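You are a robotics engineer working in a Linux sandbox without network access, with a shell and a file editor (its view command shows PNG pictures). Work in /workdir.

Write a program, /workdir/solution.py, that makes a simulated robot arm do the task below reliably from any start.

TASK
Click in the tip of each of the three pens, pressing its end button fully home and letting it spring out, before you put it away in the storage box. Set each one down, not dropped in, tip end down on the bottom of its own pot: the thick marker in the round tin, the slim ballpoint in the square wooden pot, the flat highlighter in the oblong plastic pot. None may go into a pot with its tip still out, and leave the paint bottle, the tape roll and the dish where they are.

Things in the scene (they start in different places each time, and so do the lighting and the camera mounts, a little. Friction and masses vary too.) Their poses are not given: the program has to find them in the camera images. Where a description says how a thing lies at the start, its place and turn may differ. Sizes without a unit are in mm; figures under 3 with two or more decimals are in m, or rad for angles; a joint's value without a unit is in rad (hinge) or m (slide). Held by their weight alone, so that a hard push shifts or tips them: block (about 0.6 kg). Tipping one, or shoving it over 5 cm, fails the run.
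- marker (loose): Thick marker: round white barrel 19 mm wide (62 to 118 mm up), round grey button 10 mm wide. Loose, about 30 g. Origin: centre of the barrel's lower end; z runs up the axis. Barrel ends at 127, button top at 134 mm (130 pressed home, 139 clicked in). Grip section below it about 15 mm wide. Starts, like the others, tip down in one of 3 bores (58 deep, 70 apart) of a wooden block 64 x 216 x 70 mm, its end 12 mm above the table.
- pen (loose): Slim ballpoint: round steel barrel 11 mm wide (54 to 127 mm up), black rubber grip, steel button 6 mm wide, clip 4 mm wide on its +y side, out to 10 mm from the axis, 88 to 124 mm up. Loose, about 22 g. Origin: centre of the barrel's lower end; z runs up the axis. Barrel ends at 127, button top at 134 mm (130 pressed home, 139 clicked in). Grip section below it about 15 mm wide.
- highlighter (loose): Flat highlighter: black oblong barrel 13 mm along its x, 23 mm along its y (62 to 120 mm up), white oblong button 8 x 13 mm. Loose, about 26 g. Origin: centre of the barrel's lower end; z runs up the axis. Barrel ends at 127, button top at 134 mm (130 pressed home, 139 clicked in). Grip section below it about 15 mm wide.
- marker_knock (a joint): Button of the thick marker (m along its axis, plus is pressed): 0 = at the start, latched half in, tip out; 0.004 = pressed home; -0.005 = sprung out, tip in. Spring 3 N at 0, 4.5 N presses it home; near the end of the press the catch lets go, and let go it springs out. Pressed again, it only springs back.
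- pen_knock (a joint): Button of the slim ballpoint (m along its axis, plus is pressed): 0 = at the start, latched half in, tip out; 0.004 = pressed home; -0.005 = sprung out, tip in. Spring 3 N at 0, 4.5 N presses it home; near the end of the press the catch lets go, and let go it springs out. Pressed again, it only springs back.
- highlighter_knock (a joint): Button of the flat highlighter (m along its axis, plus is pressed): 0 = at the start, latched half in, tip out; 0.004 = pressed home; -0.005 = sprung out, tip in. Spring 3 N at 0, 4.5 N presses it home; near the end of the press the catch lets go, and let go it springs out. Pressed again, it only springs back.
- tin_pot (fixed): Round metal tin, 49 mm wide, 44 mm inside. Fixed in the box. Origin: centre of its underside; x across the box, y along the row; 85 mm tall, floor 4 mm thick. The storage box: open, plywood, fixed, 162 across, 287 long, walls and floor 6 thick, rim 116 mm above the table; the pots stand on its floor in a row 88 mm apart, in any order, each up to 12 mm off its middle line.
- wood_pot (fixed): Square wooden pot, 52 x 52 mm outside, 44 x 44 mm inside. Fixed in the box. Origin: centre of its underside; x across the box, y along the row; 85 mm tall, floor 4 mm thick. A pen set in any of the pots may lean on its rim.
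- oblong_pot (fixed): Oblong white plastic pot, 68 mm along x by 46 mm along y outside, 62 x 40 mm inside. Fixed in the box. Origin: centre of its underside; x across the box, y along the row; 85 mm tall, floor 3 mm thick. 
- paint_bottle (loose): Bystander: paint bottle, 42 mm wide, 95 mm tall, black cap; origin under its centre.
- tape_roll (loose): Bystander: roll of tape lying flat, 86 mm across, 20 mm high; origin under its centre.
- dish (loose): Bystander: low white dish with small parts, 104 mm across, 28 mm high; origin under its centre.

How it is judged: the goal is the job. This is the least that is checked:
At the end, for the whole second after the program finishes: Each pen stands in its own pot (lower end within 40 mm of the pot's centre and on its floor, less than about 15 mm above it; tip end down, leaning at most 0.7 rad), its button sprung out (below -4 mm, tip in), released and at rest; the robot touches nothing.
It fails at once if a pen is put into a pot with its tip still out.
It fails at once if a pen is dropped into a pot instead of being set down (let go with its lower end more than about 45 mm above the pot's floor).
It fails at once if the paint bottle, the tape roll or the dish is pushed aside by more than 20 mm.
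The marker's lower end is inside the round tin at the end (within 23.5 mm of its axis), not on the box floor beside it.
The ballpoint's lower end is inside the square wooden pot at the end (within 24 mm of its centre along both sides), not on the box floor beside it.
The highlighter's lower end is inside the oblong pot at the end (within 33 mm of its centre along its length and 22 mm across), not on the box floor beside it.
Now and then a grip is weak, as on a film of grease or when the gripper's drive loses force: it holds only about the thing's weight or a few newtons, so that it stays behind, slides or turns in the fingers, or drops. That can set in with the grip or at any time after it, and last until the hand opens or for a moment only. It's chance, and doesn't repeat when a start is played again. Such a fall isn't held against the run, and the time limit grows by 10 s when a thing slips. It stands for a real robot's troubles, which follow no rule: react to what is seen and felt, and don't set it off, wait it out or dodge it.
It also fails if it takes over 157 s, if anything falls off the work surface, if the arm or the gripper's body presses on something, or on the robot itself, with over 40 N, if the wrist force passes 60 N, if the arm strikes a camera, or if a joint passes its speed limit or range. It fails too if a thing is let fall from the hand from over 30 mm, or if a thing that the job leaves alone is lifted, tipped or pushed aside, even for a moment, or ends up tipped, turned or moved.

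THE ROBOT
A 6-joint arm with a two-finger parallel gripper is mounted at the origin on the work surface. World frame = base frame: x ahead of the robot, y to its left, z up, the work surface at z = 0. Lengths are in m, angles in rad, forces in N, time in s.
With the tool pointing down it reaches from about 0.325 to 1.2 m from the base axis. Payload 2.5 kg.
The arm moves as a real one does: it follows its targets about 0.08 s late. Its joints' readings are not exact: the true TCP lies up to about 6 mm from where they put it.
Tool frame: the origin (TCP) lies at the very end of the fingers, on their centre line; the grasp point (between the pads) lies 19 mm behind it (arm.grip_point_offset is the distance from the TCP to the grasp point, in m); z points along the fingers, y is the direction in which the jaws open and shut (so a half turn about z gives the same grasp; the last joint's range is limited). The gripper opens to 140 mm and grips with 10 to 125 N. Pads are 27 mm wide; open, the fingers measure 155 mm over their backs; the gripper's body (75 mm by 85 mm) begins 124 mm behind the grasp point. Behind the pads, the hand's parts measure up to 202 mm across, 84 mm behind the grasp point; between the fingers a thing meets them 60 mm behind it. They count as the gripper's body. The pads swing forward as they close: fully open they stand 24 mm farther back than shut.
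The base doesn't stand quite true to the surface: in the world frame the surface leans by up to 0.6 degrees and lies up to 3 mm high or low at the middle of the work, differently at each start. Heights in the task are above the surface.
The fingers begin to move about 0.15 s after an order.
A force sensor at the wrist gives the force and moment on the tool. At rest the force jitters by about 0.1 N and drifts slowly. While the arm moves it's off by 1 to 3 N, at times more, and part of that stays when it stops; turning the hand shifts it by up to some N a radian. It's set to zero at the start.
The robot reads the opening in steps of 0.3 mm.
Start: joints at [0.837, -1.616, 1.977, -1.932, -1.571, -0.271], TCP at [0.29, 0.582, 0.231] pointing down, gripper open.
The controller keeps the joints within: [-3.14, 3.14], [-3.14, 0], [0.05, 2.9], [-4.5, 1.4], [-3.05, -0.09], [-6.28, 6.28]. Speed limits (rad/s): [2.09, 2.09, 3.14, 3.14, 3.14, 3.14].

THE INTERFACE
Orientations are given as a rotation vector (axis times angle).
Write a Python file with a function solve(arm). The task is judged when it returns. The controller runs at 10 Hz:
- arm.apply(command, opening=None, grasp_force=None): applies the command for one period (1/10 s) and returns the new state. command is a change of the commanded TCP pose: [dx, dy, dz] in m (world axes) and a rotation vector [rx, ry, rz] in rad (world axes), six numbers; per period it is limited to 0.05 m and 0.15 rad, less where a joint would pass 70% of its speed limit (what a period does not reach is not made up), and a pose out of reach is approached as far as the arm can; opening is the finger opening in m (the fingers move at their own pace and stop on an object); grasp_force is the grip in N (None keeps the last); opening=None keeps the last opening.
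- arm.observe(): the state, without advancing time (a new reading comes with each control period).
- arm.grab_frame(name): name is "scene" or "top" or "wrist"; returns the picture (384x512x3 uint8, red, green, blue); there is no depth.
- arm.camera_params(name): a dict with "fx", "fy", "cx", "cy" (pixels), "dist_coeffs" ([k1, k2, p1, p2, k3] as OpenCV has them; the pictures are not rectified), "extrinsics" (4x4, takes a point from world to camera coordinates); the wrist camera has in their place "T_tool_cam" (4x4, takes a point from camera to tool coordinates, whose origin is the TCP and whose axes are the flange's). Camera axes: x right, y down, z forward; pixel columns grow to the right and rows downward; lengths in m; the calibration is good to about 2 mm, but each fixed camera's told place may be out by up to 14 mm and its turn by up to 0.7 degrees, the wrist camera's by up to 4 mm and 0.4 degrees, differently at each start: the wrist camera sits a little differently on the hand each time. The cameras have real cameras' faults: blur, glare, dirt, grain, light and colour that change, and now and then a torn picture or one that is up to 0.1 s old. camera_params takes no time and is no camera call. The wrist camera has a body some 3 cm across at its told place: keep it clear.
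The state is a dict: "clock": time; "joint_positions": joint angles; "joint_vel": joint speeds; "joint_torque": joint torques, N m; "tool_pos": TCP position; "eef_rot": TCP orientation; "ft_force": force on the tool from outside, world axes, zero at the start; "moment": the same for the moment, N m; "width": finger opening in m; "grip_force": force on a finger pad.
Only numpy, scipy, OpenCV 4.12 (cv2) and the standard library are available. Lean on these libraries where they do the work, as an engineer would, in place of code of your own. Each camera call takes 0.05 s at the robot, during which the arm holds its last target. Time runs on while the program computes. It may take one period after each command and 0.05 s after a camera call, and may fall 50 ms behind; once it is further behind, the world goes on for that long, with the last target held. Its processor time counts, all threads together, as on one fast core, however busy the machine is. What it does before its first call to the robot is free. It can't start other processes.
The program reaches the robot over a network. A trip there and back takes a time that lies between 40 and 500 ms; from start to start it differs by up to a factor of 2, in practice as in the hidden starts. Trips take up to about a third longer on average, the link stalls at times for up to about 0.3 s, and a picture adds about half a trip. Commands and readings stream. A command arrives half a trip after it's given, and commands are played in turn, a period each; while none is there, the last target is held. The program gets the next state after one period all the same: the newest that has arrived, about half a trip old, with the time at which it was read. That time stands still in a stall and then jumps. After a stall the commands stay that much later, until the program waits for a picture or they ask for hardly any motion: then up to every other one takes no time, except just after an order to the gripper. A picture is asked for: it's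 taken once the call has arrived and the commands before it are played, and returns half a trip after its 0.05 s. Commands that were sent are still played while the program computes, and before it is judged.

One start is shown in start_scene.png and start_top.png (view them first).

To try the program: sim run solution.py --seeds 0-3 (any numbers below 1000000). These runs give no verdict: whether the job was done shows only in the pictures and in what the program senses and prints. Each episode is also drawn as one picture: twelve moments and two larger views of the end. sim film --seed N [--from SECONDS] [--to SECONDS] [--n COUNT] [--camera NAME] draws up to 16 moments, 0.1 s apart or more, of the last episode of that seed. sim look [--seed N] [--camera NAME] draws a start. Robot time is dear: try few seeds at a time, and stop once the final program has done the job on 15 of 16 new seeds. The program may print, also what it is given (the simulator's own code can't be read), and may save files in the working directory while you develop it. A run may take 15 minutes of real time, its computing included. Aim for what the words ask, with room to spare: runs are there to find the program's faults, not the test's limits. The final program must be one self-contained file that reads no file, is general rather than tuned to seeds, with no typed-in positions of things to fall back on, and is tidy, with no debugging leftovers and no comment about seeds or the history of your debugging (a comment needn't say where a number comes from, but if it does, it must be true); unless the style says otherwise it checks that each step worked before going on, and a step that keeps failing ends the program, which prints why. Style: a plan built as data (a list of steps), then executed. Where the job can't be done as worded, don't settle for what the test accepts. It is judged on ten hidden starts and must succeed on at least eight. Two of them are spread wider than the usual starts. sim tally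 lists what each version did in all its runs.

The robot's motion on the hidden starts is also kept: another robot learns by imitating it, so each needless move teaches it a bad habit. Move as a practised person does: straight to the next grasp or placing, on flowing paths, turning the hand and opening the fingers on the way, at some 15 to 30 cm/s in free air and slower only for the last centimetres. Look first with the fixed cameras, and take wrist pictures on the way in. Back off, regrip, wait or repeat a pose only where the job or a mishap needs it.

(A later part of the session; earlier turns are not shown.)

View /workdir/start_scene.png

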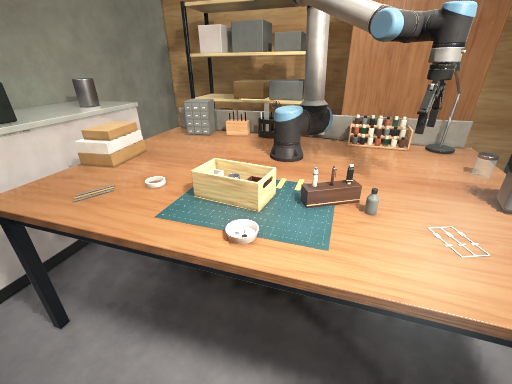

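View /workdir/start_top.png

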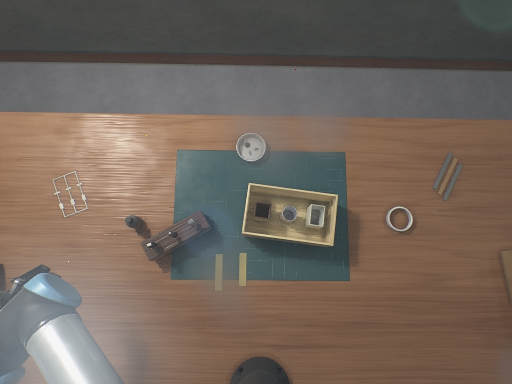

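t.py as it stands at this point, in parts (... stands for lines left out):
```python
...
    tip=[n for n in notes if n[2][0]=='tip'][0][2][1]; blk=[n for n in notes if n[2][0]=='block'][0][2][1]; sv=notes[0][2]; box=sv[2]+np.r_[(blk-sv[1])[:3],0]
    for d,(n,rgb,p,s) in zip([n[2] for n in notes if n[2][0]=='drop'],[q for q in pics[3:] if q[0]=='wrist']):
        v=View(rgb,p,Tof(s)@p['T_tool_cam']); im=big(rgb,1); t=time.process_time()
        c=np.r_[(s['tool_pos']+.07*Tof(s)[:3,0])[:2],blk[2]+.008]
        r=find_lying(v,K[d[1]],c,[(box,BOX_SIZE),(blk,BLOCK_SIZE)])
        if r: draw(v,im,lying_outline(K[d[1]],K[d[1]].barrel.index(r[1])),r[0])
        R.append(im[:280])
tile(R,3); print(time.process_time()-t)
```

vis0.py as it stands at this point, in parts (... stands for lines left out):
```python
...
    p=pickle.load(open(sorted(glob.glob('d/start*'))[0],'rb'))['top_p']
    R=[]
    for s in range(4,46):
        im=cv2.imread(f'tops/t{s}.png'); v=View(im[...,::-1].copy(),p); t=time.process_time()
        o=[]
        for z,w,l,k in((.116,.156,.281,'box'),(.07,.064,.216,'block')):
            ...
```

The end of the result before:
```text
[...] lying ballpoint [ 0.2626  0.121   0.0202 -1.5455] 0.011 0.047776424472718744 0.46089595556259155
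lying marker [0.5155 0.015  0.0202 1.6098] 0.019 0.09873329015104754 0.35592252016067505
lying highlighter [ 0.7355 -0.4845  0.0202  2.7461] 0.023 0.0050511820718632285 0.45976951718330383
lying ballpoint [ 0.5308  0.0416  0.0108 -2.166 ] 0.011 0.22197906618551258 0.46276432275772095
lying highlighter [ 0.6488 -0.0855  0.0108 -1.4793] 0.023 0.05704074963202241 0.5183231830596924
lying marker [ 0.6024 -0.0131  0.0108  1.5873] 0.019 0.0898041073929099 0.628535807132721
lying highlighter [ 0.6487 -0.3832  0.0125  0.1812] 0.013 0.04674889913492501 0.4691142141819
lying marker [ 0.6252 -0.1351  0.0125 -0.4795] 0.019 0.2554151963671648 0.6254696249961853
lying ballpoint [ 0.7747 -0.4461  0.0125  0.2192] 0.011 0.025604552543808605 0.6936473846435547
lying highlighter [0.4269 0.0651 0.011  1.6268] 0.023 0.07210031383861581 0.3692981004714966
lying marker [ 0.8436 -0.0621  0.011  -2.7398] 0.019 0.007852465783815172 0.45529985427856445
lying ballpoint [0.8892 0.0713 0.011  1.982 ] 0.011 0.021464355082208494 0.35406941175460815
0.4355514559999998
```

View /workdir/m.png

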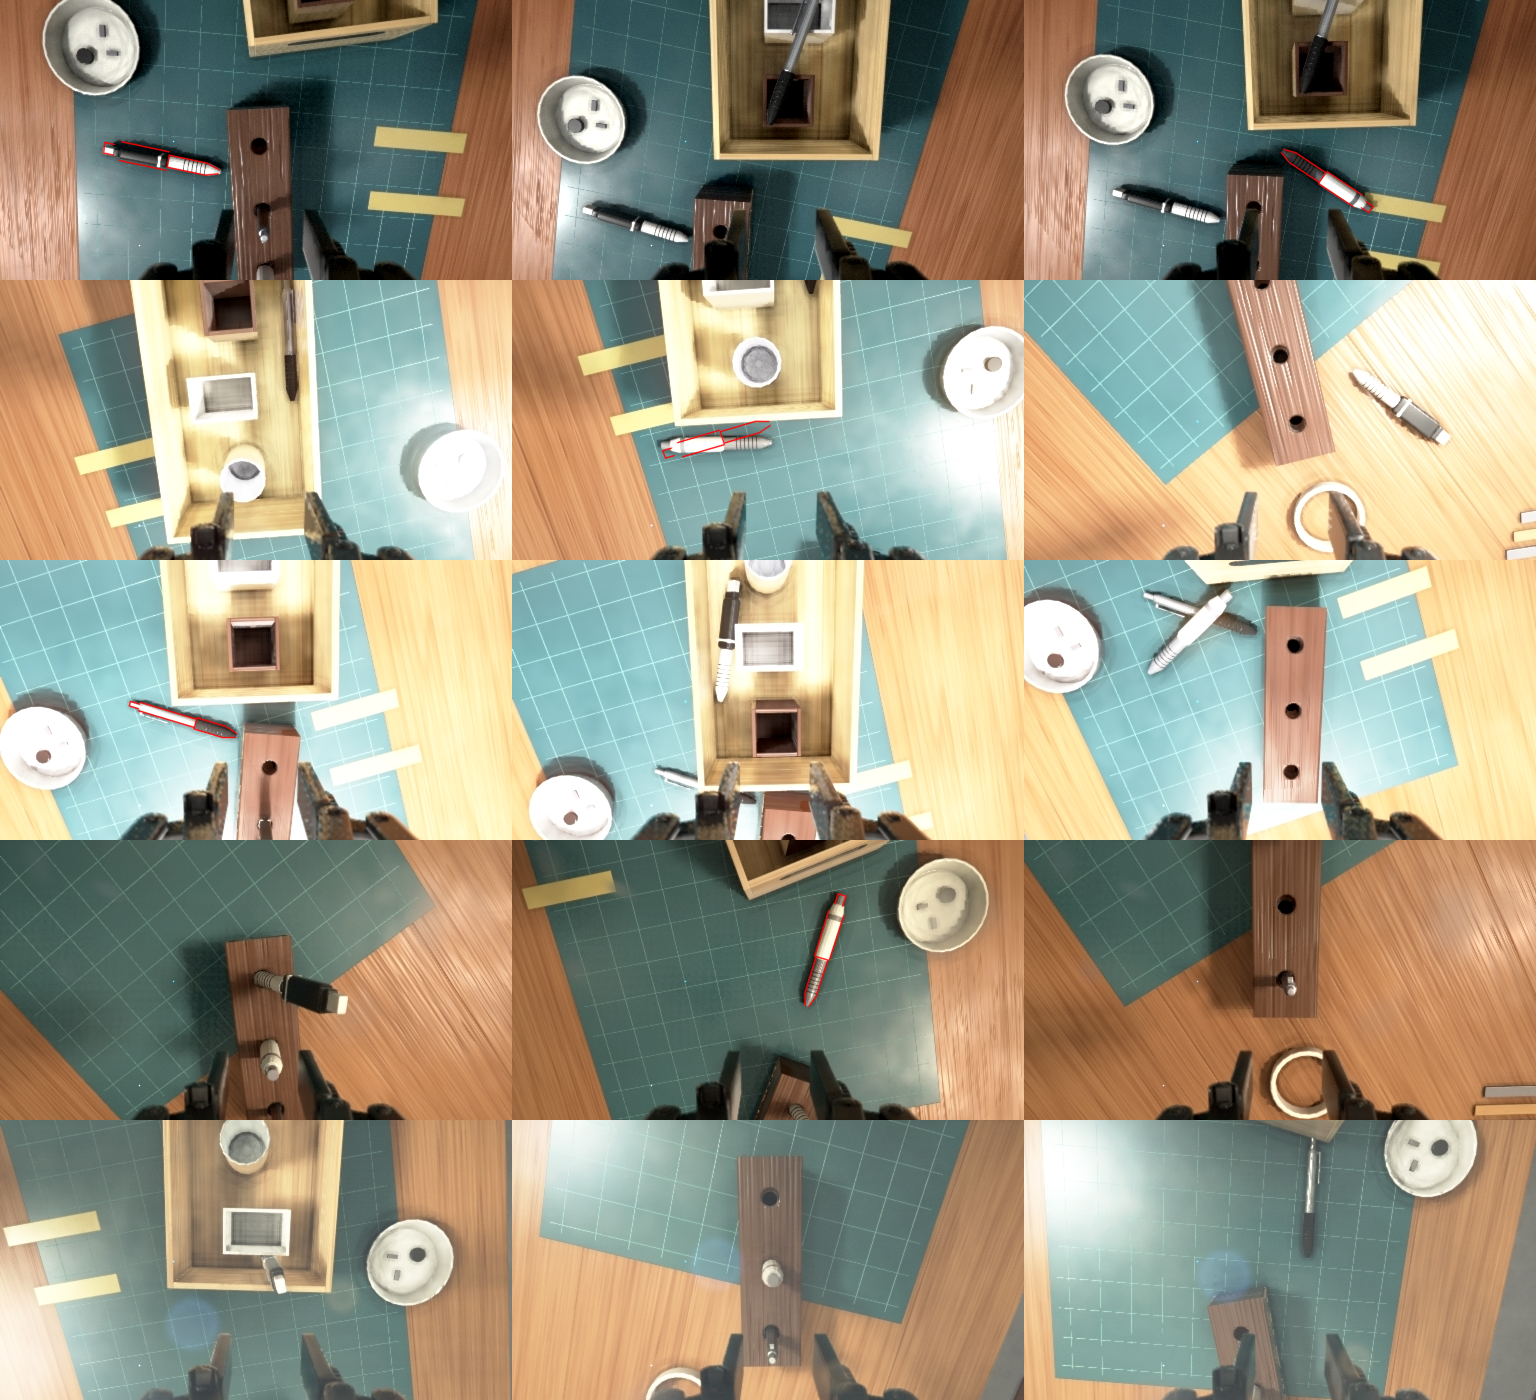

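```bash
cd /workdir; python3 - <<'E'
s=open('solution.py').read()
s=s.replace('''    for pose, size in solids:
        free &= ~inside(grid.points, pose, size, 0.0)
''','''    free &= np.linalg.norm(grid.points - centre, axis=2) < (grid.HALF - 2) * grid.cell
    for pose, size in solids:
        free &= ~inside(grid.points, pose, size, -0.015)
''')
s=s.replace("return all_of(flanks) * tone * grid.at(free, 0, -0.04) * grid.at(free, 0, 0.05)","return all_of(flanks) * tone * cv2.erode(free, np.ones((grid.cells(0.008), grid.cells(0.100))))")
s=s.replace('''    candidates = sorted(grid.scan([sample(view.colour, pixels), free.astype(np.float32)], rate, 360), key=lambda c: -c[1])
    fits = []
    for waist, _ in candidates[:6]:
        for face, width in enumerate(kind.barrel):
            pose, score = view.fit(lying_outline(kind, face), child(waist, (0, -kind.waist, 0)),
                                   (0.002, 0.002, 0, 0.025), (2, 2, 0, 2))
            fits.append((pose, width, score))
    pose, width, score = best_of(fits)
    log("lying", kind.name, pose, width, score, candidates[0][1])
    return (pose, width) if score > 0.09 else None
''','''    waists, ratings = zip(*grid.scan([sample(view.colour, pixels), free.astype(np.float32)], rate, 360))
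    ends = np.array([child(waist, (0, -kind.waist, 0)) for waist in waists])
    fits = []
    for outline in (lying_outline(kind, face) for face in range(len(kind.barrel))):
        ranking = np.argsort(-view.support(outline, ends, view.soft_edges) * ratings)
        fits += [view.fit(outline, end, (0.002, 0.002, 0, 0.025), (2, 4, 0, 2)) for end in ends[ranking[:5]]]
    pose, score = best_of(fits)
    log("lying", kind.name, pose, score)
    return pose if score > 0.10 else None
''').replace("(pose of its lower end, its width as it lies), or None","the pose of its lower end, or None")
open('solution.py','w').write(s)
t=open('t.py').read().replace("if r: draw(v,im,lying_outline(K[d[1]],K[d[1]].barrel.index(r[1])),r[0])","if r is not None: draw(v,im,lying_outline(K[d[1]],0),r)").replace("blk[2]+.008]","blk[2]+.008+[n for n in notes if n[2][0]=='click'][0][2][2]]")
open('t.py','w').write(t)
E
python3 t.py
```

View /workdir/m.png

```text
lying highlighter [ 0.6117  0.1155  0.0089 -1.6796] 0.27851688467073354
lying ballpoint [ 0.5395 -0.031   0.0089  1.6243] 0.14587603932722015
lying marker [0.544  0.0113 0.0089 1.1473] 0.2770069475423891
lying ballpoint [0.6051 0.2004 0.0157 3.0067] 0.14115408201290608
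lying marker [ 0.5111 -0.0098  0.0157  1.3543] 0.23221739761123844
lying highlighter [ 0.6007 -0.3464  0.0157 -2.8797] 0.15964336780065827
lying ballpoint [ 0.5303  0.0412  0.0129 -2.1645] 0.2215603386161553
lying highlighter [ 0.3919 -0.1308  0.0129 -0.2585] 0.10382279320709473
lying marker [ 0.4488  0.0153  0.0129 -1.782 ] 0.1280659650936303
lying highlighter [ 0.5578 -0.3443  0.013  -0.5776] 0.10247966691942667
lying marker [ 0.6251 -0.135   0.013  -0.4808] 0.2558180478205141
lying ballpoint [ 0.4597 -0.3991  0.013  -0.5342] 0.10526060375990372
lying highlighter [0.6815 0.0008 0.0102 1.2797] 0.1314984477281932
lying marker [ 0.5604 -0.246   0.0102 -2.9483] 0.08139440075507923
lying ballpoint [ 0.6629 -0.1167  0.0102  0.0213] 0.14801564919844923
0.44015223900000056
```

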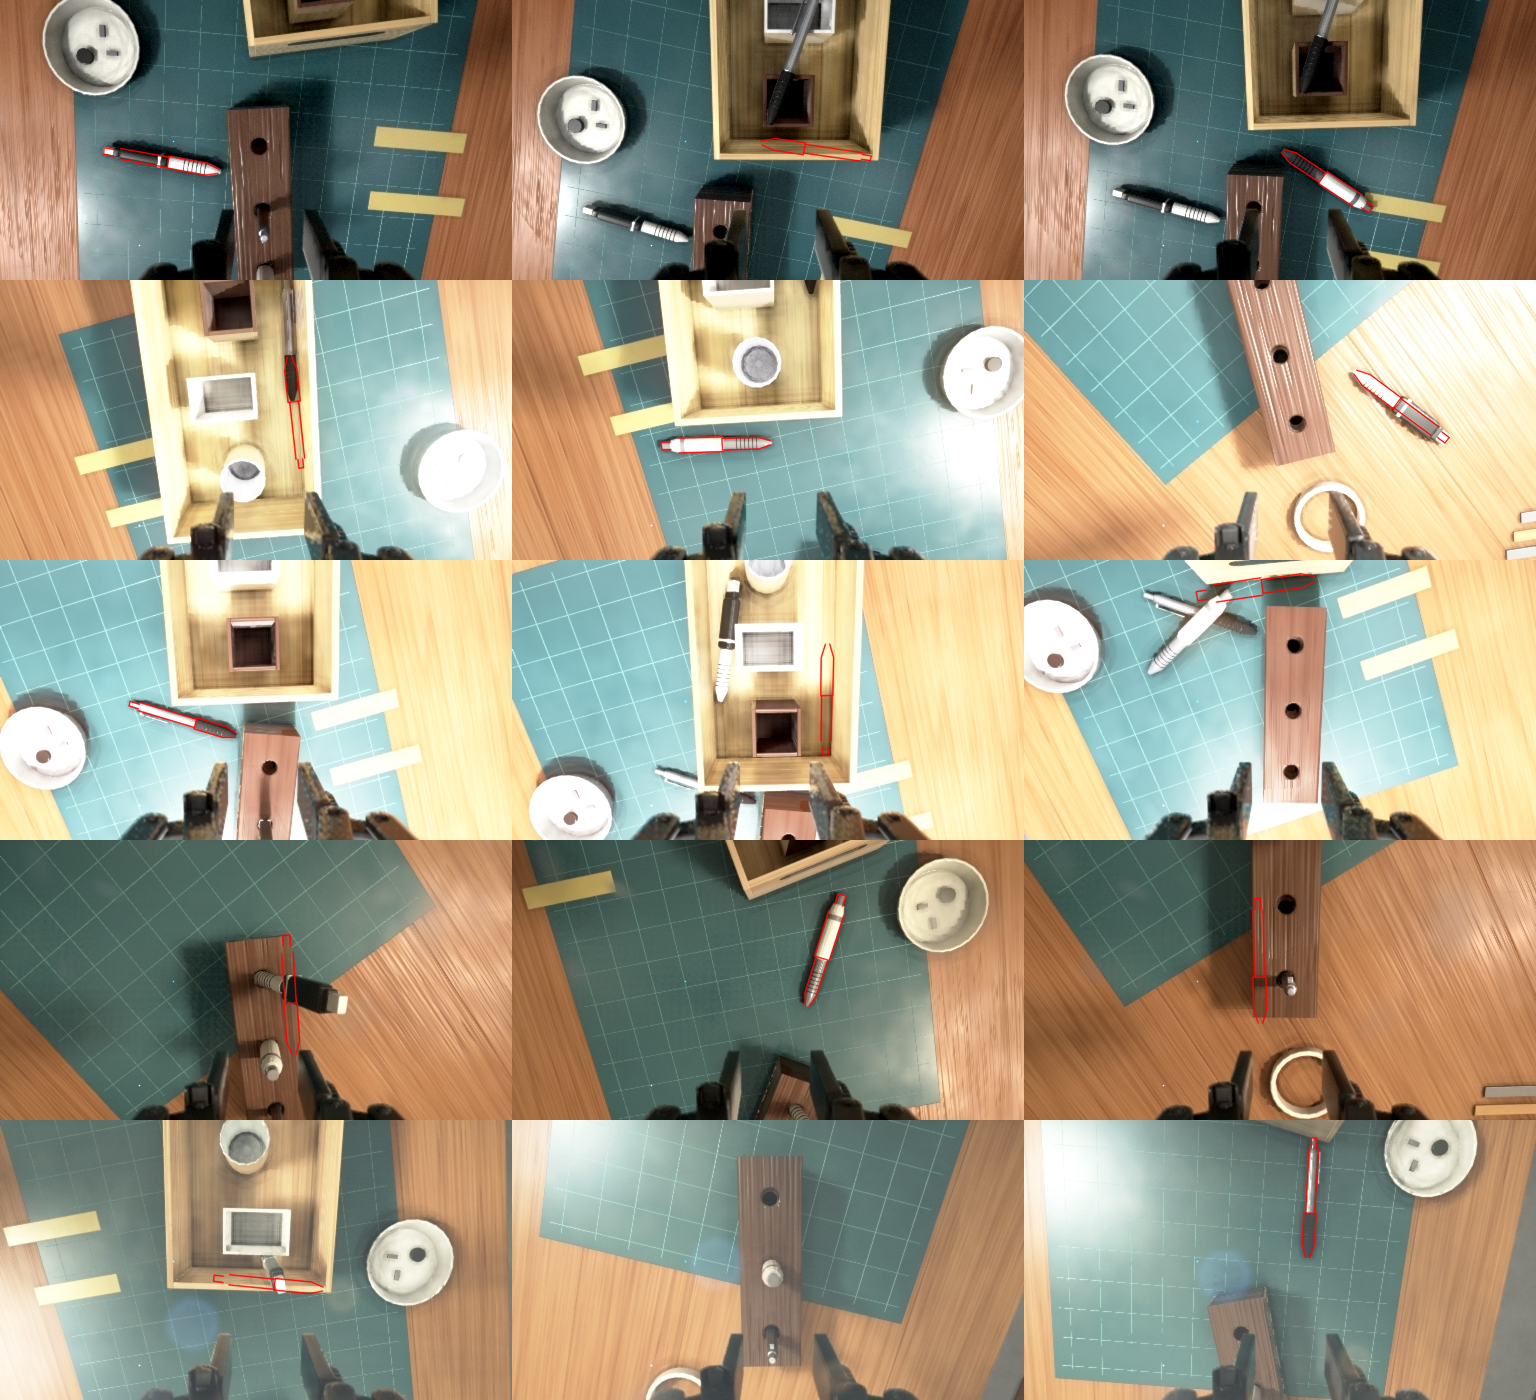

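```bash
cd /workdir; python3 - <<'E'
s=open('solution.py').read()
s=s.replace('''    free = (pixels > 0).all(2) & (pixels < (view.rgb.shape[1] - 1, FINGER_ROW)).all(2)
    free &= np.linalg.norm(grid.points - centre, axis=2) < (grid.HALF - 2) * grid.cell
    for pose, size in solids:
        free &= ~inside(grid.points, pose, size, -0.015)
''','''    table = np.ones(view.rgb.shape[:2], np.float32)
    table[FINGER_ROW:] = 0
    for pose, size in solids:
        corners = np.concatenate([ring(size[:2], z, np.inf)[:, 0] for z in (0.0, size[2])])
        cv2.fillConvexPoly(table, cv2.convexHull(view.project(placed(corners, pose))[0].astype(np.int32)), 0)
    free = sample(table, pixels) * (np.linalg.norm(grid.points - centre, axis=2) < (grid.HALF - 2) * grid.cell)
''').replace("free.astype(np.float32)], rate, 360","free], rate, 360")
s=s.replace('''        fits += [view.fit(outline, end, (0.002, 0.002, 0, 0.025), (2, 4, 0, 2)) for end in ends[ranking[:5]]]
    pose, score = best_of(fits)
    log("lying", kind.name, pose, score)
    return pose if score > 0.10 else None
''','''        left = outline[:, :, 0].mean(1) > 0
        for end in ends[ranking[:5]]:
            pose, _ = view.fit(outline, end, (0.002, 0.002, 0, 0.025), (2, 4, 0, 2))
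            fits.append((pose, min(view.support(half, pose, view.edges)[0] for half in (outline[left], outline[~left]))))
    pose, score = best_of(fits)
    log("lying", kind.name, pose, score)
    return pose if score > 0.085 else None
''')
s=s.replace('''def log(*a):
    pass


''','')
s+='''# ---------------------------------------------------------------- the hand
# A hand pose is (x, y, z, yaw, tilt): yaw is the heading of the camera's side of the hand,
# and a positive tilt swings the fingertips away from that side.

PERIOD = 0.1
FAST, NEAR = 0.27, 0.13            # m/s
TURN_RATE, TILT_RATE = 1.2, 0.6    # rad/s
OPENING, GRIP, SHUT_GRIP = 0.042, 10.0, 30.0
FIRM_GRIP = 7.0                    # a pad force below this is a weak grip
BUMP_FORCE, TOUCH_FORCE = 25.0, 3.5
# The opened hand as cross-sections: (distance behind the TCP, size).
HAND_SECTIONS = ((0.0, (0.027, 0.058)), (0.03, (0.027, 0.058)), (0.055, (0.03, 0.1)), (0.08, (0.038, 0.11)),
                 (0.11, (0.038, 0.125)), (0.145, (0.076, 0.13)), (0.18, (0.076, 0.13)), (0.22, (0.09, 0.09)))
WRIST_BEHIND_TCP, WRIST_MIN_RADIUS = 0.35, 0.37


def orientation(pose):
    return Rotation.from_euler("ZYX", (pose[3], pose[4], np.pi))


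def hand_pose(position, yaw, tilt=0.0):
    return np.array([*position, yaw, tilt])


def raised(pose, height):
    return pose + (0, 0, height, 0, 0)


def at_height(pose, z):
    return raised(pose, z - pose[2])


class Hand:
    """Streams smooth paths to the arm, keeps track of the commanded pose, and minds what it holds."""

    def __init__(self, arm):
        self.arm, self.state = arm, arm.observe()
        yaw, tilt, _ = Rotation.from_rotvec(self.state["eef_rot"]).as_euler("ZYX")
        self.pose = hand_pose(self.state["tool_pos"], yaw, tilt)
        self.camera_to_tool = np.array(arm.camera_params("wrist")["T_tool_cam"])
        self.order = (None, None)
        self.held_width = None
        self.slipped = False

    @property
    def height(self):
        return self.state["tool_pos"][2]

    @property
    def push(self):
        return self.state["ft_force"][2]

    @property
    def pad_force(self):
        return self.state["grip_force"]

    def nearest_yaw(self, yaw, period=2 * np.pi):
        """The same heading by the shortest turn that keeps the last joint well within its range."""
        turn = wrap(yaw - self.pose[3], period)
        joint = self.state["joint_positions"][5] - turn
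        return self.pose[3] + turn + (np.sign(joint) * period if abs(joint) > 4.5 else 0.0)

    def set_fingers(self, opening, grip=None):
        """The order goes out with the next step."""
        self.order, self.held_width = (opening, grip), None

    def step(self, pose):
        turn = (orientation(pose) * orientation(self.pose).inv()).as_rotvec()
        self.state = self.arm.apply(np.concatenate([pose[:3] - self.pose[:3], turn]), *self.order)
        self.pose, self.order = np.array(pose), (None, None)
        if self.held_width:
            if self.state["width"] < 0.003:
                self.held_width = None
                raise PenLost("the pen slipped out of the fingers")
            self.slipped |= self.pad_force < FIRM_GRIP or abs(self.state["width"] - self.held_width) > 0.0007

    def hold(self, periods):
        for _ in range(periods):
            self.step(self.pose)

    def wait_for(self, condition, periods=15):
        for _ in range(periods):
            if condition():
                return True
            self.hold(1)
        return condition()

    def ease_off(self, lift=0.0):
        """Bring the target back to where the hand was last seen to be."""
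        target = hand_pose(self.state["tool_pos"] + lift * UP, *self.pose[3:])
        for pose in np.linspace(self.pose, target, 2 + int(np.linalg.norm(target - self.pose) / 0.035))[1:]:
            self.step(pose)

    def path(self, legs, blend):
        """Poses, one a period, along legs of (pose, speed); a running mean rounds corners, start and stop."""
        poses = np.array([self.pose] + [pose for pose, _ in legs])
        times = np.cumsum([0] + [max(np.linalg.norm(d[:3]) / speed, abs(d[3]) / TURN_RATE, abs(d[4]) / TILT_RATE, 1e-6)
                                 for d, (_, speed) in zip(np.diff(poses, axis=0), legs)])
        ticks = PERIOD * np.arange(1, np.ceil((times[-1] + blend) / PERIOD - 0.3))
        window = np.append(ticks, np.inf)[:, None] - np.linspace(0, blend, 21)
        return np.stack([np.interp(window, times, values).mean(1) for values in poses.T], 1)

    def move(self, legs, blend=0.4, until=lambda: False):
        """Follow the legs. Returns True if `until` cut the move short."""
        limit = max(BUMP_FORCE, np.linalg.norm(self.state["ft_force"]) + 15.0)
        for pose in self.path(legs, blend):
            self.step(pose)
            if until():
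                return True
            if np.linalg.norm(self.state["ft_force"]) > limit:
                self.ease_off(0.01)
                self.hold(8)
                raise StepFailed("the hand bumped into something")
        return False

    def touch_down(self, free_push, lowest, lead):
        """Go down until something pushes back. The readings come late, so the target is never more than
        `lead` ahead of them, which bounds the force. Returns False if nothing is met above `lowest`."""
        for _ in range(200):
            if self.push - free_push > TOUCH_FORCE:
                return True
            if self.height < lowest + 0.0005:
                break
            target = max(self.height - lead, lowest - 0.001, self.pose[2] - 0.002)
            self.step(at_height(self.pose, min(target, self.pose[2])))
        return False

    def grasp(self):
        """Close on a pen; returns its width."""
        self.set_fingers(0.0, GRIP)
        self.hold(3)
        self.wait_for(lambda: self.pad_force > FIRM_GRIP or self.state["width"] < 0.003, 10)
        width = self.state["width"]
        log("grasp", width, self.pad_force)
        if not 0.008 < width < 0.027:
            raise StepFailed(f"the fingers closed to {width * 1000:.0f} mm, not on a pen")
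        if self.pad_force < FIRM_GRIP:
            raise StepFailed("the grip is weak")
        self.held_width, self.slipped = width, False
        return width

    def release(self):
        self.set_fingers(OPENING)
        if not self.wait_for(lambda: self.state["width"] > 0.028):
            raise StepFailed("the fingers did not open")

    def look(self, camera):
        params = self.arm.camera_params(camera)
        if camera != "wrist":
            return View(self.arm.grab_frame(camera), params, np.linalg.inv(params["extrinsics"]))
        self.hold(2)
        picture = self.arm.grab_frame(camera)
        self.state = self.arm.observe()
        tool = np.eye(4)
        tool[:3, :3], tool[:3, 3] = orientation(self.pose).as_matrix(), self.pose[:3]
        return View(picture, params, tool @ self.camera_to_tool)


# ---------------------------------------------------------------- the steps

GRIP_HEIGHT = 0.095     # the TCP above the lower end of a pen taken from the block
CARRY_HEIGHT = 0.175    # a carried pen's lower end above the table
PASS_HEIGHT = 0.190     # the empty hand's TCP above the table
SEARCH_HEIGHT = 0.290
LONGEST_SLIDE = 0.044   # any farther and the pen has left the fingers
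PRESS_SPEED = 0.004     # m/s; forced through its catch any faster, a button can jam
SLANT = np.pi / 4       # a lying pen is taken at this tilt and set down at the opposite one


@dataclass(eq=False)
class Pen:
    kind: Kind
    seat: np.ndarray            # its place in the block's frame
    turn: float                 # and its yaw there
    lying: np.ndarray = None    # its pose on the table after a fall
    in_hand: np.ndarray = None  # its lower end in the tool frame


class Job:
    """What is known of the scene, and the steps. A step may return further steps, which are done next."""

    def __init__(self, arm):
        self.hand = Hand(arm)
        self.top_view = self.block = self.box = self.forward = None
        self.pens, self.pots = [], {}
        self.height_felt = self.box_measured = False

    def yaw_along(self, thing):
        """The hand's yaw along the row of the block or the box, with the camera ahead on the way to the box."""
        return self.forward + wrap(thing[3] + np.pi / 2 - self.forward, np.pi)

    def pot_pose(self, pen):
        return child(self.box, self.pots[pen.kind.pot])

    # -------- looking

    def survey(self):
        self.top_view = self.hand.look("top")
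        self.box = find_box(self.top_view)
        self.block = find_block(self.top_view, self.box)
        self.pots = find_pots(self.top_view, self.box)
        x, y = self.box[:2] - self.block[:2]
        bearing = np.arctan2(y, x)
        self.forward = self.hand.nearest_yaw(bearing + wrap(self.box[3] + np.pi / 2 - bearing, np.pi))
        self.forward = wrap(self.forward)
        log("survey", self.block, self.box, self.pots)

    def inspect_block(self):
        """Stop on the way in where the whole block shows, slantwise, beyond the shut fingertips."""
        hand = self.hand
        along = self.yaw_along(self.block)
        yaw = along + np.copysign(0.8, hand.pose[3] - along)
        hand.set_fingers(0.0, SHUT_GRIP)
        hand.move([(hand_pose(self.block[:3] - 0.035 * heading(yaw) + 0.225 * UP, yaw), FAST)], 0.5)
        view = hand.look("wrist")
        offset = fingertip_offset(view, hand.pose[:4])
        view.camera_to_world[:3, 3] -= offset
        hand.camera_to_tool[:3, 3] -= orientation(hand.pose).inv().apply(offset)

        block = measure_block(view, self.block)
        self.pens, offsets = [], []
        for kind, pose in measure_pens(view, block).items():
            place = local(pose[:3], block)
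            self.pens.append(Pen(kind, np.array([0, round(place[1] / BORE_PITCH) * BORE_PITCH, BORE_FLOOR]), pose[3] - block[3]))
            offsets.append(place - self.pens[-1].seat)
        block = child(block, np.median(offsets, 0))
        self.box[:3] += block[:3] - self.block[:3]  # the top camera is off by much the same for both
        self.block = block

    def inspect_pot(self, pen):
        view = self.hand.look("wrist")
        self.box = measure_box(view, self.box, self.pots, 0.006 if self.box_measured else 0.024)
        self.pots[pen.kind.pot] = local(measure_pot(view, pen.kind.pot, self.pot_pose(pen))[:3], self.box)
        self.box_measured = True

    # -------- clicking

    def click(self, pen):
        """Press the button to its stop with the shut fingertips, and feel it follow them up beyond where it was."""
        hand = self.hand
        top = hand_pose(child(self.block, pen.seat)[:3] + BUTTON_TOP * UP, self.yaw_along(self.block))
        legs = [(raised(top, 0.001 if self.height_felt else 0.005), NEAR)]
        if apart(hand.pose, top) > 0.01:
            legs.insert(0, (raised(top, 0.020), FAST))
            if hand.pose[2] < top[2] + 0.020:
                legs.insert(0, (at_height(hand.pose, top[2] + 0.020), NEAR))
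        hand.move(legs, 0.3)

        home = self.press_home(top[2])
        error = home + BUTTON_STROKE - top[2]
        self.block[2] += error
        self.box[2] += error
        hand.move([(at_height(hand.pose, home + BUTTON_STROKE + 0.0025), 0.04)], 0.1)
        if not self.height_felt:
            hand.camera_to_tool[2, 3] -= error
            self.block = align_block(hand.look("wrist"), self.block)
            self.height_felt = True
        hand.wait_for(lambda: hand.height > home + BUTTON_STROKE + 0.0012)
        sprung = hand.wait_for(lambda: hand.pad_force > 0.3, 4)
        log("click", pen.kind.name, error, hand.height - home, hand.pad_force)
        if not sprung:
            raise StepFailed("the button did not spring out")

    def press_home(self, top):
        """Press until the force rises at the end of a full stroke; returns the height of the stop."""
        hand = self.hand
        clear, floor = hand.height, top - BUTTON_STROKE
        for _ in range(150):
            force = 2 * hand.pad_force  # the two pads share the load, and unlike the wrist sensor they do not drift
            if force < 0.3:
                clear = hand.height
            elif force > 14.0 or (force > 7.5 and clear - hand.height > BUTTON_STROKE + 0.0006):
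                return hand.height + (force - 4.5) / 12000  # less what the contact has yielded
            floor = min(floor, clear - BUTTON_STROKE - 0.0018, hand.height - 0.0017)
            if floor < top - 0.018:
                hand.move([(at_height(hand.pose, top + 0.005), NEAR)])
                break
            hand.step(at_height(hand.pose, max(floor, hand.pose[2] - PRESS_SPEED * PERIOD)))
        raise StepFailed("the button's stop was not felt")

    # -------- putting away

    def pick(self, pen):
        hand = self.hand
        yaw = hand.nearest_yaw(self.yaw_along(self.block) + pen.turn)
        grasp = hand_pose(child(self.block, pen.seat)[:3] + GRIP_HEIGHT * UP, yaw)
        if hand.state["width"] < 0.028:
            hand.set_fingers(OPENING)
        if apart(hand.pose, grasp) > 0.01:
            height = self.block[2] + PASS_HEIGHT
            legs = [(at_height(hand.pose, max(height, hand.pose[2])), FAST), (at_height(grasp, height), FAST)]
        elif hand.pose[2] > grasp[2] + 0.01:
            hand.move([(at_height(grasp, max(hand.pose[2], grasp[2] + BUTTON_OUT - GRIP_HEIGHT + 0.004)), 0.06)], 0.2)
            legs = []
        else:
            hand.release()
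            legs = []
        hand.move(legs + [(grasp, 0.16)])
        width = hand.grasp()
        if (width > 0.0165) != (pen.kind is MARKER):
            raise StepFailed(f"the pen is {width * 1000:.0f} mm thick, which does not fit the {pen.kind.name}")
        pen.in_hand = GRIP_HEIGHT * UP

    def holding_at(self, pen, end, yaw, tilt):
        """The hand pose that puts the held pen's lower end at `end`."""
        pose = hand_pose(end, yaw, tilt)
        pose[:3] -= orientation(pose).apply(pen.in_hand)
        return pose

    def carry(self, pen):
        hand = self.hand
        over = self.holding_at(pen, self.pot_pose(pen)[:3] + CARRY_HEIGHT * UP, hand.nearest_yaw(self.yaw_along(self.box)), 0.0)
        hand.move([(at_height(hand.pose, min(hand.pose[2] + 0.02, over[2])), NEAR),
                   (at_height(hand.pose, over[2]), FAST), (over, FAST)], 0.5)

    def set_down(self, pen):
        """Lower the pen until the pot's floor is felt, then let go. A pen that may have slid is lowered with more care."""
        hand = self.hand
        rest = self.holding_at(pen, self.pot_pose(pen)[:3] + POT_FLOOR * UP, *hand.pose[3:])
        free_push, wary = hand.push, hand.slipped
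        legs = [(raised(rest, 0.140), FAST), (raised(rest, LONGEST_SLIDE), 0.2)]
        if not wary:
            legs.append((raised(rest, 0.004), 0.08))

        def met_early():
            return hand.push - free_push > 2 * TOUCH_FORCE

        if hand.move(legs, until=lambda: met_early() or hand.slipped != wary):
            if met_early():
                hand.ease_off(0.002)
                hand.wait_for(lambda: not met_early())
        touched = hand.touch_down(free_push, rest[2] - (0.006 if hand.slipped else 0.011), 0.004 if hand.slipped else 0.003)
        gap = hand.height - rest[2]
        log("set", pen.kind.name, gap, hand.push - free_push, hand.slipped)
        # A weak grip lets the pen ride up in the fingers, so that the floor is not felt.
        if gap > LONGEST_SLIDE + 0.005 or not (touched or hand.slipped):
            hand.move([(raised(rest, CARRY_HEIGHT - POT_FLOOR), NEAR)])
            if not hand.pose[4]:
                self.inspect_pot(pen)
            raise StepFailed("the pot's floor was not felt where it should be")
        hand.set_fingers(OPENING)
        hand.ease_off()
        hand.release()

    def withdraw(self):
        hand = self.hand
        hand.move([(at_height(hand.pose, max(hand.pose[2], self.box[2] + PASS_HEIGHT + 0.02)), 0.2)])
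        hand.hold(3)

    def put_away(self, pen):
        return [(self.pick, pen), (self.carry, pen), (self.inspect_pot, pen), (self.set_down, pen)]

    # -------- after a slip

    def locate(self, pen, lost_at):
        """Find a pen that left the fingers with its lower end at about `lost_at`; returns the steps that put it away."""
        hand = self.hand
        seat = child(self.block, pen.seat)
        hand.set_fingers(OPENING)
        if apart(lost_at, self.pot_pose(pen)) < 0.012:
            print(f"the {pen.kind.name} slipped straight down into its pot")
            return []
        yaw = hand.nearest_yaw(self.yaw_along(self.block), np.pi)
        for ahead in (-0.03, -0.17, 0.11):
            station = hand_pose(lost_at + ahead * heading(yaw), yaw)
            height = self.block[2] + SEARCH_HEIGHT
            hand.move([(at_height(hand.pose, max(hand.pose[2], self.block[2] + PASS_HEIGHT)), FAST), (at_height(station, height), FAST)])
            view = hand.look("wrist")
            pen.lying = self.spot(view, pen)
            if pen.lying is not None:
                return self.fetch(pen)
            standing, score = fit_standing(view, pen.kind, seat, BUTTON_OUT)
            log("standing", score)
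            if apart(lost_at, seat) < 0.05 and score > 0.07:
                pen.turn = standing[3] - seat[3]
                return self.put_away(pen)
        if apart(lost_at, self.pot_pose(pen)) < 0.05:
            print(f"the {pen.kind.name} fell close above its pot and is not on the table; it may not be in the pot")
            return []
        raise StepFailed("it is neither in its bore nor lying on the table")

    def solids(self):
        return [(self.box, BOX_SIZE), (self.block, BLOCK_SIZE)]

    def spot(self, view, pen):
        below = self.hand.pose[:3] + 0.06 * heading(self.hand.pose[3])
        return find_lying(view, pen.kind, np.append(below[:2], self.block[2] + GRIP_SECTION / 2), self.solids())

    def lying_grasp(self, lying, along, tilt):
        """The hand pose at a lying pen, camera towards its tip, with the pads' lower corner on the table."""
        x, y, _, yaw = child(lying, (0, along, 0))
        height = self.block[2] + PAD_WIDTH / 2 * abs(np.sin(tilt))
        return hand_pose((x, y, height), self.hand.nearest_yaw(yaw - np.pi / 2), tilt)

    def has_room(self, pose, margin):
        """Whether the arm can take this pose without the hand meeting the box, the block or the pens in it."""
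        turn = orientation(pose)
        shell = pose[:3] + turn.apply(np.concatenate([ring(size, -behind, 0.015)[:, 0] for behind, size in HAND_SECTIONS]))
        row = (self.block, (0.024, 2 * BORE_PITCH + 0.024, BORE_FLOOR + BUTTON_OUT))
        wrist = pose[:3] - turn.apply(WRIST_BEHIND_TCP * UP)
        return (np.linalg.norm(wrist[:2]) > WRIST_MIN_RADIUS
                and not any(inside(shell, *solid, margin).any() for solid in self.solids() + [row]))

    def fetch(self, pen):
        steps = [] if self.box_measured else [(self.visit_pot, pen), (self.inspect_pot, pen)]
        return steps + [(self.reach_lying, pen)]

    def visit_pot(self, pen):
        over = self.pot_pose(pen)[:3] + (CARRY_HEIGHT + GRIP_HEIGHT) * UP
        self.hand.move([(hand_pose(over, self.hand.nearest_yaw(self.yaw_along(self.box))), FAST)])

    def reach_lying(self, pen):
        """Measure a lying pen from close above, and choose between taking it at once and moving it clear first."""
        hand = self.hand
        grasp = self.lying_grasp(pen.lying, 0.115, 0.0)
        hand.move([(at_height(hand.pose, max(hand.pose[2], self.block[2] + PASS_HEIGHT)), FAST),
                   (at_height(grasp, self.block[2] + PASS_HEIGHT + 0.02), FAST)])
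        lying = self.spot(hand.look("wrist"), pen)
        if lying is None:
            raise StepFailed("the fallen pen is not seen from close by")
        pen.lying = lying
        if self.has_room(self.lying_grasp(lying, 0.100, -SLANT), 0.006):
            return [(self.pick_lying, pen), (self.carry_slanted, pen), (self.set_down, pen)]
        return [(self.move_clear, pen), (self.reach_lying, pen)]

    def grasp_on_table(self, grasp):
        """Feel for the table with the opened fingers around the pen, and close just above it."""
        hand = self.hand
        hand.set_fingers(OPENING)
        height = self.block[2] + PASS_HEIGHT
        if apart(hand.pose, grasp) > 0.005 or hand.pose[2] > height:
            hand.move([(at_height(hand.pose, max(hand.pose[2], height)), FAST), (at_height(grasp, height), FAST)])
        hand.move([(raised(grasp, 0.035), 0.2), (raised(grasp, 0.009), 0.06)])
        hand.wait_for(lambda: abs(hand.height - hand.pose[2]) < 0.002)
        if not hand.touch_down(hand.push, grasp[2] - 0.012, 0.0025):
            raise StepFailed("the table was not felt")
        log("table", hand.height - grasp[2])
        table = hand.height - (grasp[2] - self.block[2])
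        hand.ease_off(0.003)
        return hand.grasp(), table

    def pick_lying(self, pen):
        width, table = self.grasp_on_table(self.lying_grasp(pen.lying, 0.100, -SLANT))
        thickness = pen.kind.barrel[0 if width > 0.0165 else -1]
        end = np.append(pen.lying[:2], table + max(thickness, GRIP_SECTION) / 2)
        pen.in_hand = orientation(self.hand.pose).inv().apply(end - self.hand.pose[:3])

    def carry_slanted(self, pen):
        """Turn the pen upright on the way to its pot, with the hand leaning away from the robot across the box."""
        hand = self.hand
        outwards = self.box[3] + (np.pi if heading(self.box[3]) @ self.box[:3] < 0 else 0.0)
        over = self.holding_at(pen, self.pot_pose(pen)[:3] + CARRY_HEIGHT * UP, hand.nearest_yaw(outwards), SLANT)
        clear = max(hand.pose[2], over[2] - 0.06)
        hand.move([(at_height(hand.pose, clear), 0.2), (over, FAST)], 0.5)
        if not hand.wait_for(lambda: np.linalg.norm(hand.state["tool_pos"] - over[:3]) < 0.002):
            hand.pose[:3] = hand.state["tool_pos"]
            raise StepFailed("the hand did not arrive over the pot")

    def move_clear(self, pen):
        """Take a pen that lies too near something from straight above and lay it where it can be taken at a slant."""
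        hand = self.hand
        options = [(along, self.lying_grasp(pen.lying, along, 0.0))
                   for margin in (0.01, 0.0) for along in (0.08, 0.1, 0.04, 0.025)
                   if self.has_room(self.lying_grasp(pen.lying, along, 0.0), margin)]
        if not options:
            raise StepFailed("there is no room for the hand where the pen lies")
        along, grasp = options[0]
        target = self.clear_place(pen.lying)
        _, table = self.grasp_on_table(grasp)
        rest = at_height(self.lying_grasp(target, along, 0.0), table + 0.003)
        height = self.block[2] + PASS_HEIGHT
        hand.move([(at_height(hand.pose, height), 0.2), (at_height(rest, height), FAST),
                   (raised(rest, 0.03), 0.2), (raised(rest, 0.005), 0.06)])
        hand.wait_for(lambda: abs(hand.height - hand.pose[2]) < 0.002)
        hand.touch_down(hand.push, rest[2] - 0.006, 0.0025)
        hand.set_fingers(OPENING)
        hand.ease_off(0.001)
        hand.release()
        pen.lying = target

    def clear_place(self, lying):
        """The nearest lying pose with bare table around the pen and room for the slanted hand."""
        clutter = find_clutter(self.top_view)
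        shifts = np.arange(-0.3, 0.31, 0.03)
        moves = sorted(itertools.product(shifts, shifts, np.radians(np.arange(-180, 180, 30))),
                       key=lambda m: np.hypot(m[0], m[1]) + 0.03 * abs(m[2]))
        for x, y, turn in moves:
            place = lying + (x, y, 0, turn)
            patch = child(place, (0, BUTTON_OUT / 2, 0))
            edge = placed(ring((0.06, BUTTON_OUT), 0.0, 0.02), patch)[0]
            if (0.4 < np.linalg.norm(patch[:2]) < 0.75
                    and not any(inside(edge, *solid, 0.025).any() for solid in self.solids())
                    and not inside(clutter, patch, (0.06, BUTTON_OUT + 0.04, 1.0), 0.025).any()
                    and self.has_room(self.lying_grasp(place, 0.100, -SLANT), 0.025)):
                return place
        raise StepFailed("there is no clear place on the table")

    # -------- the plan

    def plan(self):
        """Click along the row towards the box, then take the pens from that end, so none is carried over another."""
        ahead = heading(self.yaw_along(self.block))
        row = sorted(self.pens, key=lambda pen: child(self.block, pen.seat)[:3] @ ahead)
        return ([(self.click, pen) for pen in row]
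                + [step for pen in reversed(row) for step in self.put_away(pen)]
                + [(self.withdraw,)])


ATTEMPTS = 4


def execute(job, steps):
    """Do the steps in turn. A failed step is tried again; a lost pen's steps give way to a search for it."""
    steps, failures = list(steps), Counter()
    while steps:
        action, *args = step = steps.pop(0)
        try:
            steps[:0] = action(*args) or []
        except StepFailed as trouble:
            label = " ".join([action.__name__] + [pen.kind.name for pen in args[:1]])
            print(f"{label}: {trouble}")
            failures[label] += 1
            if failures[label] == ATTEMPTS:
                print(f"giving up: {label} failed {ATTEMPTS} times")
                return False
            if isinstance(trouble, PenLost):
                pen = args[0]
                steps = [(job.locate, pen, job.hand.state["tool_pos"])] + [s for s in steps if s[1:2] != (pen,)]
            else:
                steps.insert(0, step)
    return True


def log(*a):
    pass


def solve(arm):
    job = Job(arm)
    if execute(job, [(job.survey,), (job.inspect_block,)]) and execute(job, job.plan()):
        print("done")
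'''
s=s.replace('''        self.forward = self.hand.nearest_yaw(bearing + wrap(self.box[3] + np.pi / 2 - bearing, np.pi))
        self.forward = wrap(self.forward)
''','''        self.forward = wrap(bearing + wrap(self.box[3] + np.pi / 2 - bearing, np.pi))
''')
open('solution.py','w').write(s)
E
python3 t.py; python3 - <<'E'
from dbg import *
import solution
log,pics,notes=pickle.load(open('drop/run_0.0133.pkl','rb'))
print(log[0][2]['joint_positions'],log[60][2]['joint_positions'],Rotation.from_rotvec(log[60][2]['eef_rot']).as_euler('ZYX'))
p=pics[0][2]; R=[]; S=[]
for s in range(4,88):
    rgb=cv2.imread(f'tops/t{s}.png')[...,::-1].copy(); v=View(rgb,p,np.linalg.inv(p['extrinsics'])); im=big(rgb,1)
    box=find_box(v); b=find_block(v,box); pots=find_pots(v,box)
    if s<16:
      for u in v.project(find_clutter(v)).astype(int): im[u[1]%384,u[0]%512]=(0,255,0)
    draw(v,im,ring(BLOCK_SIZE[:2],.07,1),b); R.append(im[120:290,120:400])
tile(R,7)
E
```

View /workdir/m.png

```text
lying highlighter [ 0.6116  0.1159  0.0089 -1.7114] 0.2689432681863853
lying ballpoint [ 0.6667 -0.0483  0.0089 -1.7134] 0.046767369648657464
lying marker [0.544  0.0113 0.0089 1.1473] 0.27546207959152574
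lying ballpoint [0.3529 0.2063 0.0157 3.1026] 0.005490590582283647
lying marker [ 0.5111 -0.0098  0.0157  1.3539] 0.22512830499588377
lying highlighter [ 0.6008 -0.3464  0.0157 -2.8813] 0.13045631518897166
lying ballpoint [ 0.5303  0.0412  0.0129 -2.1648] 0.21798891018133168
lying highlighter [ 0.341  -0.1829  0.0129 -0.1756] 0.0847010065879478
lying marker [ 0.6402 -0.0415  0.0129  1.2055] 0.09794582836859074
lying highlighter [ 0.649  -0.39    0.013   0.2353] 0.018919803239157672
lying marker [ 0.6251 -0.135   0.013  -0.4808] 0.24043226184783553
lying ballpoint [ 0.5195 -0.2865  0.013   1.7221] 0.04790046456664381
lying highlighter [0.8375 0.0393 0.0102 1.0344] 0.03142818210478975
lying marker [ 0.6404 -0.2323  0.0102  0.121 ] 0.033787536064673766
lying ballpoint [ 0.6628 -0.1167  0.0102  0.0319] 0.12391242424453267
0.5124084550000001
[ 0.837  -1.6163  1.9774 -1.9319 -1.5708 -0.271 ] [ 0.064  -1.6536  2.1804 -2.0984 -1.5708  1.5138] [-1.4498 -0.0001 -3.1407]
```

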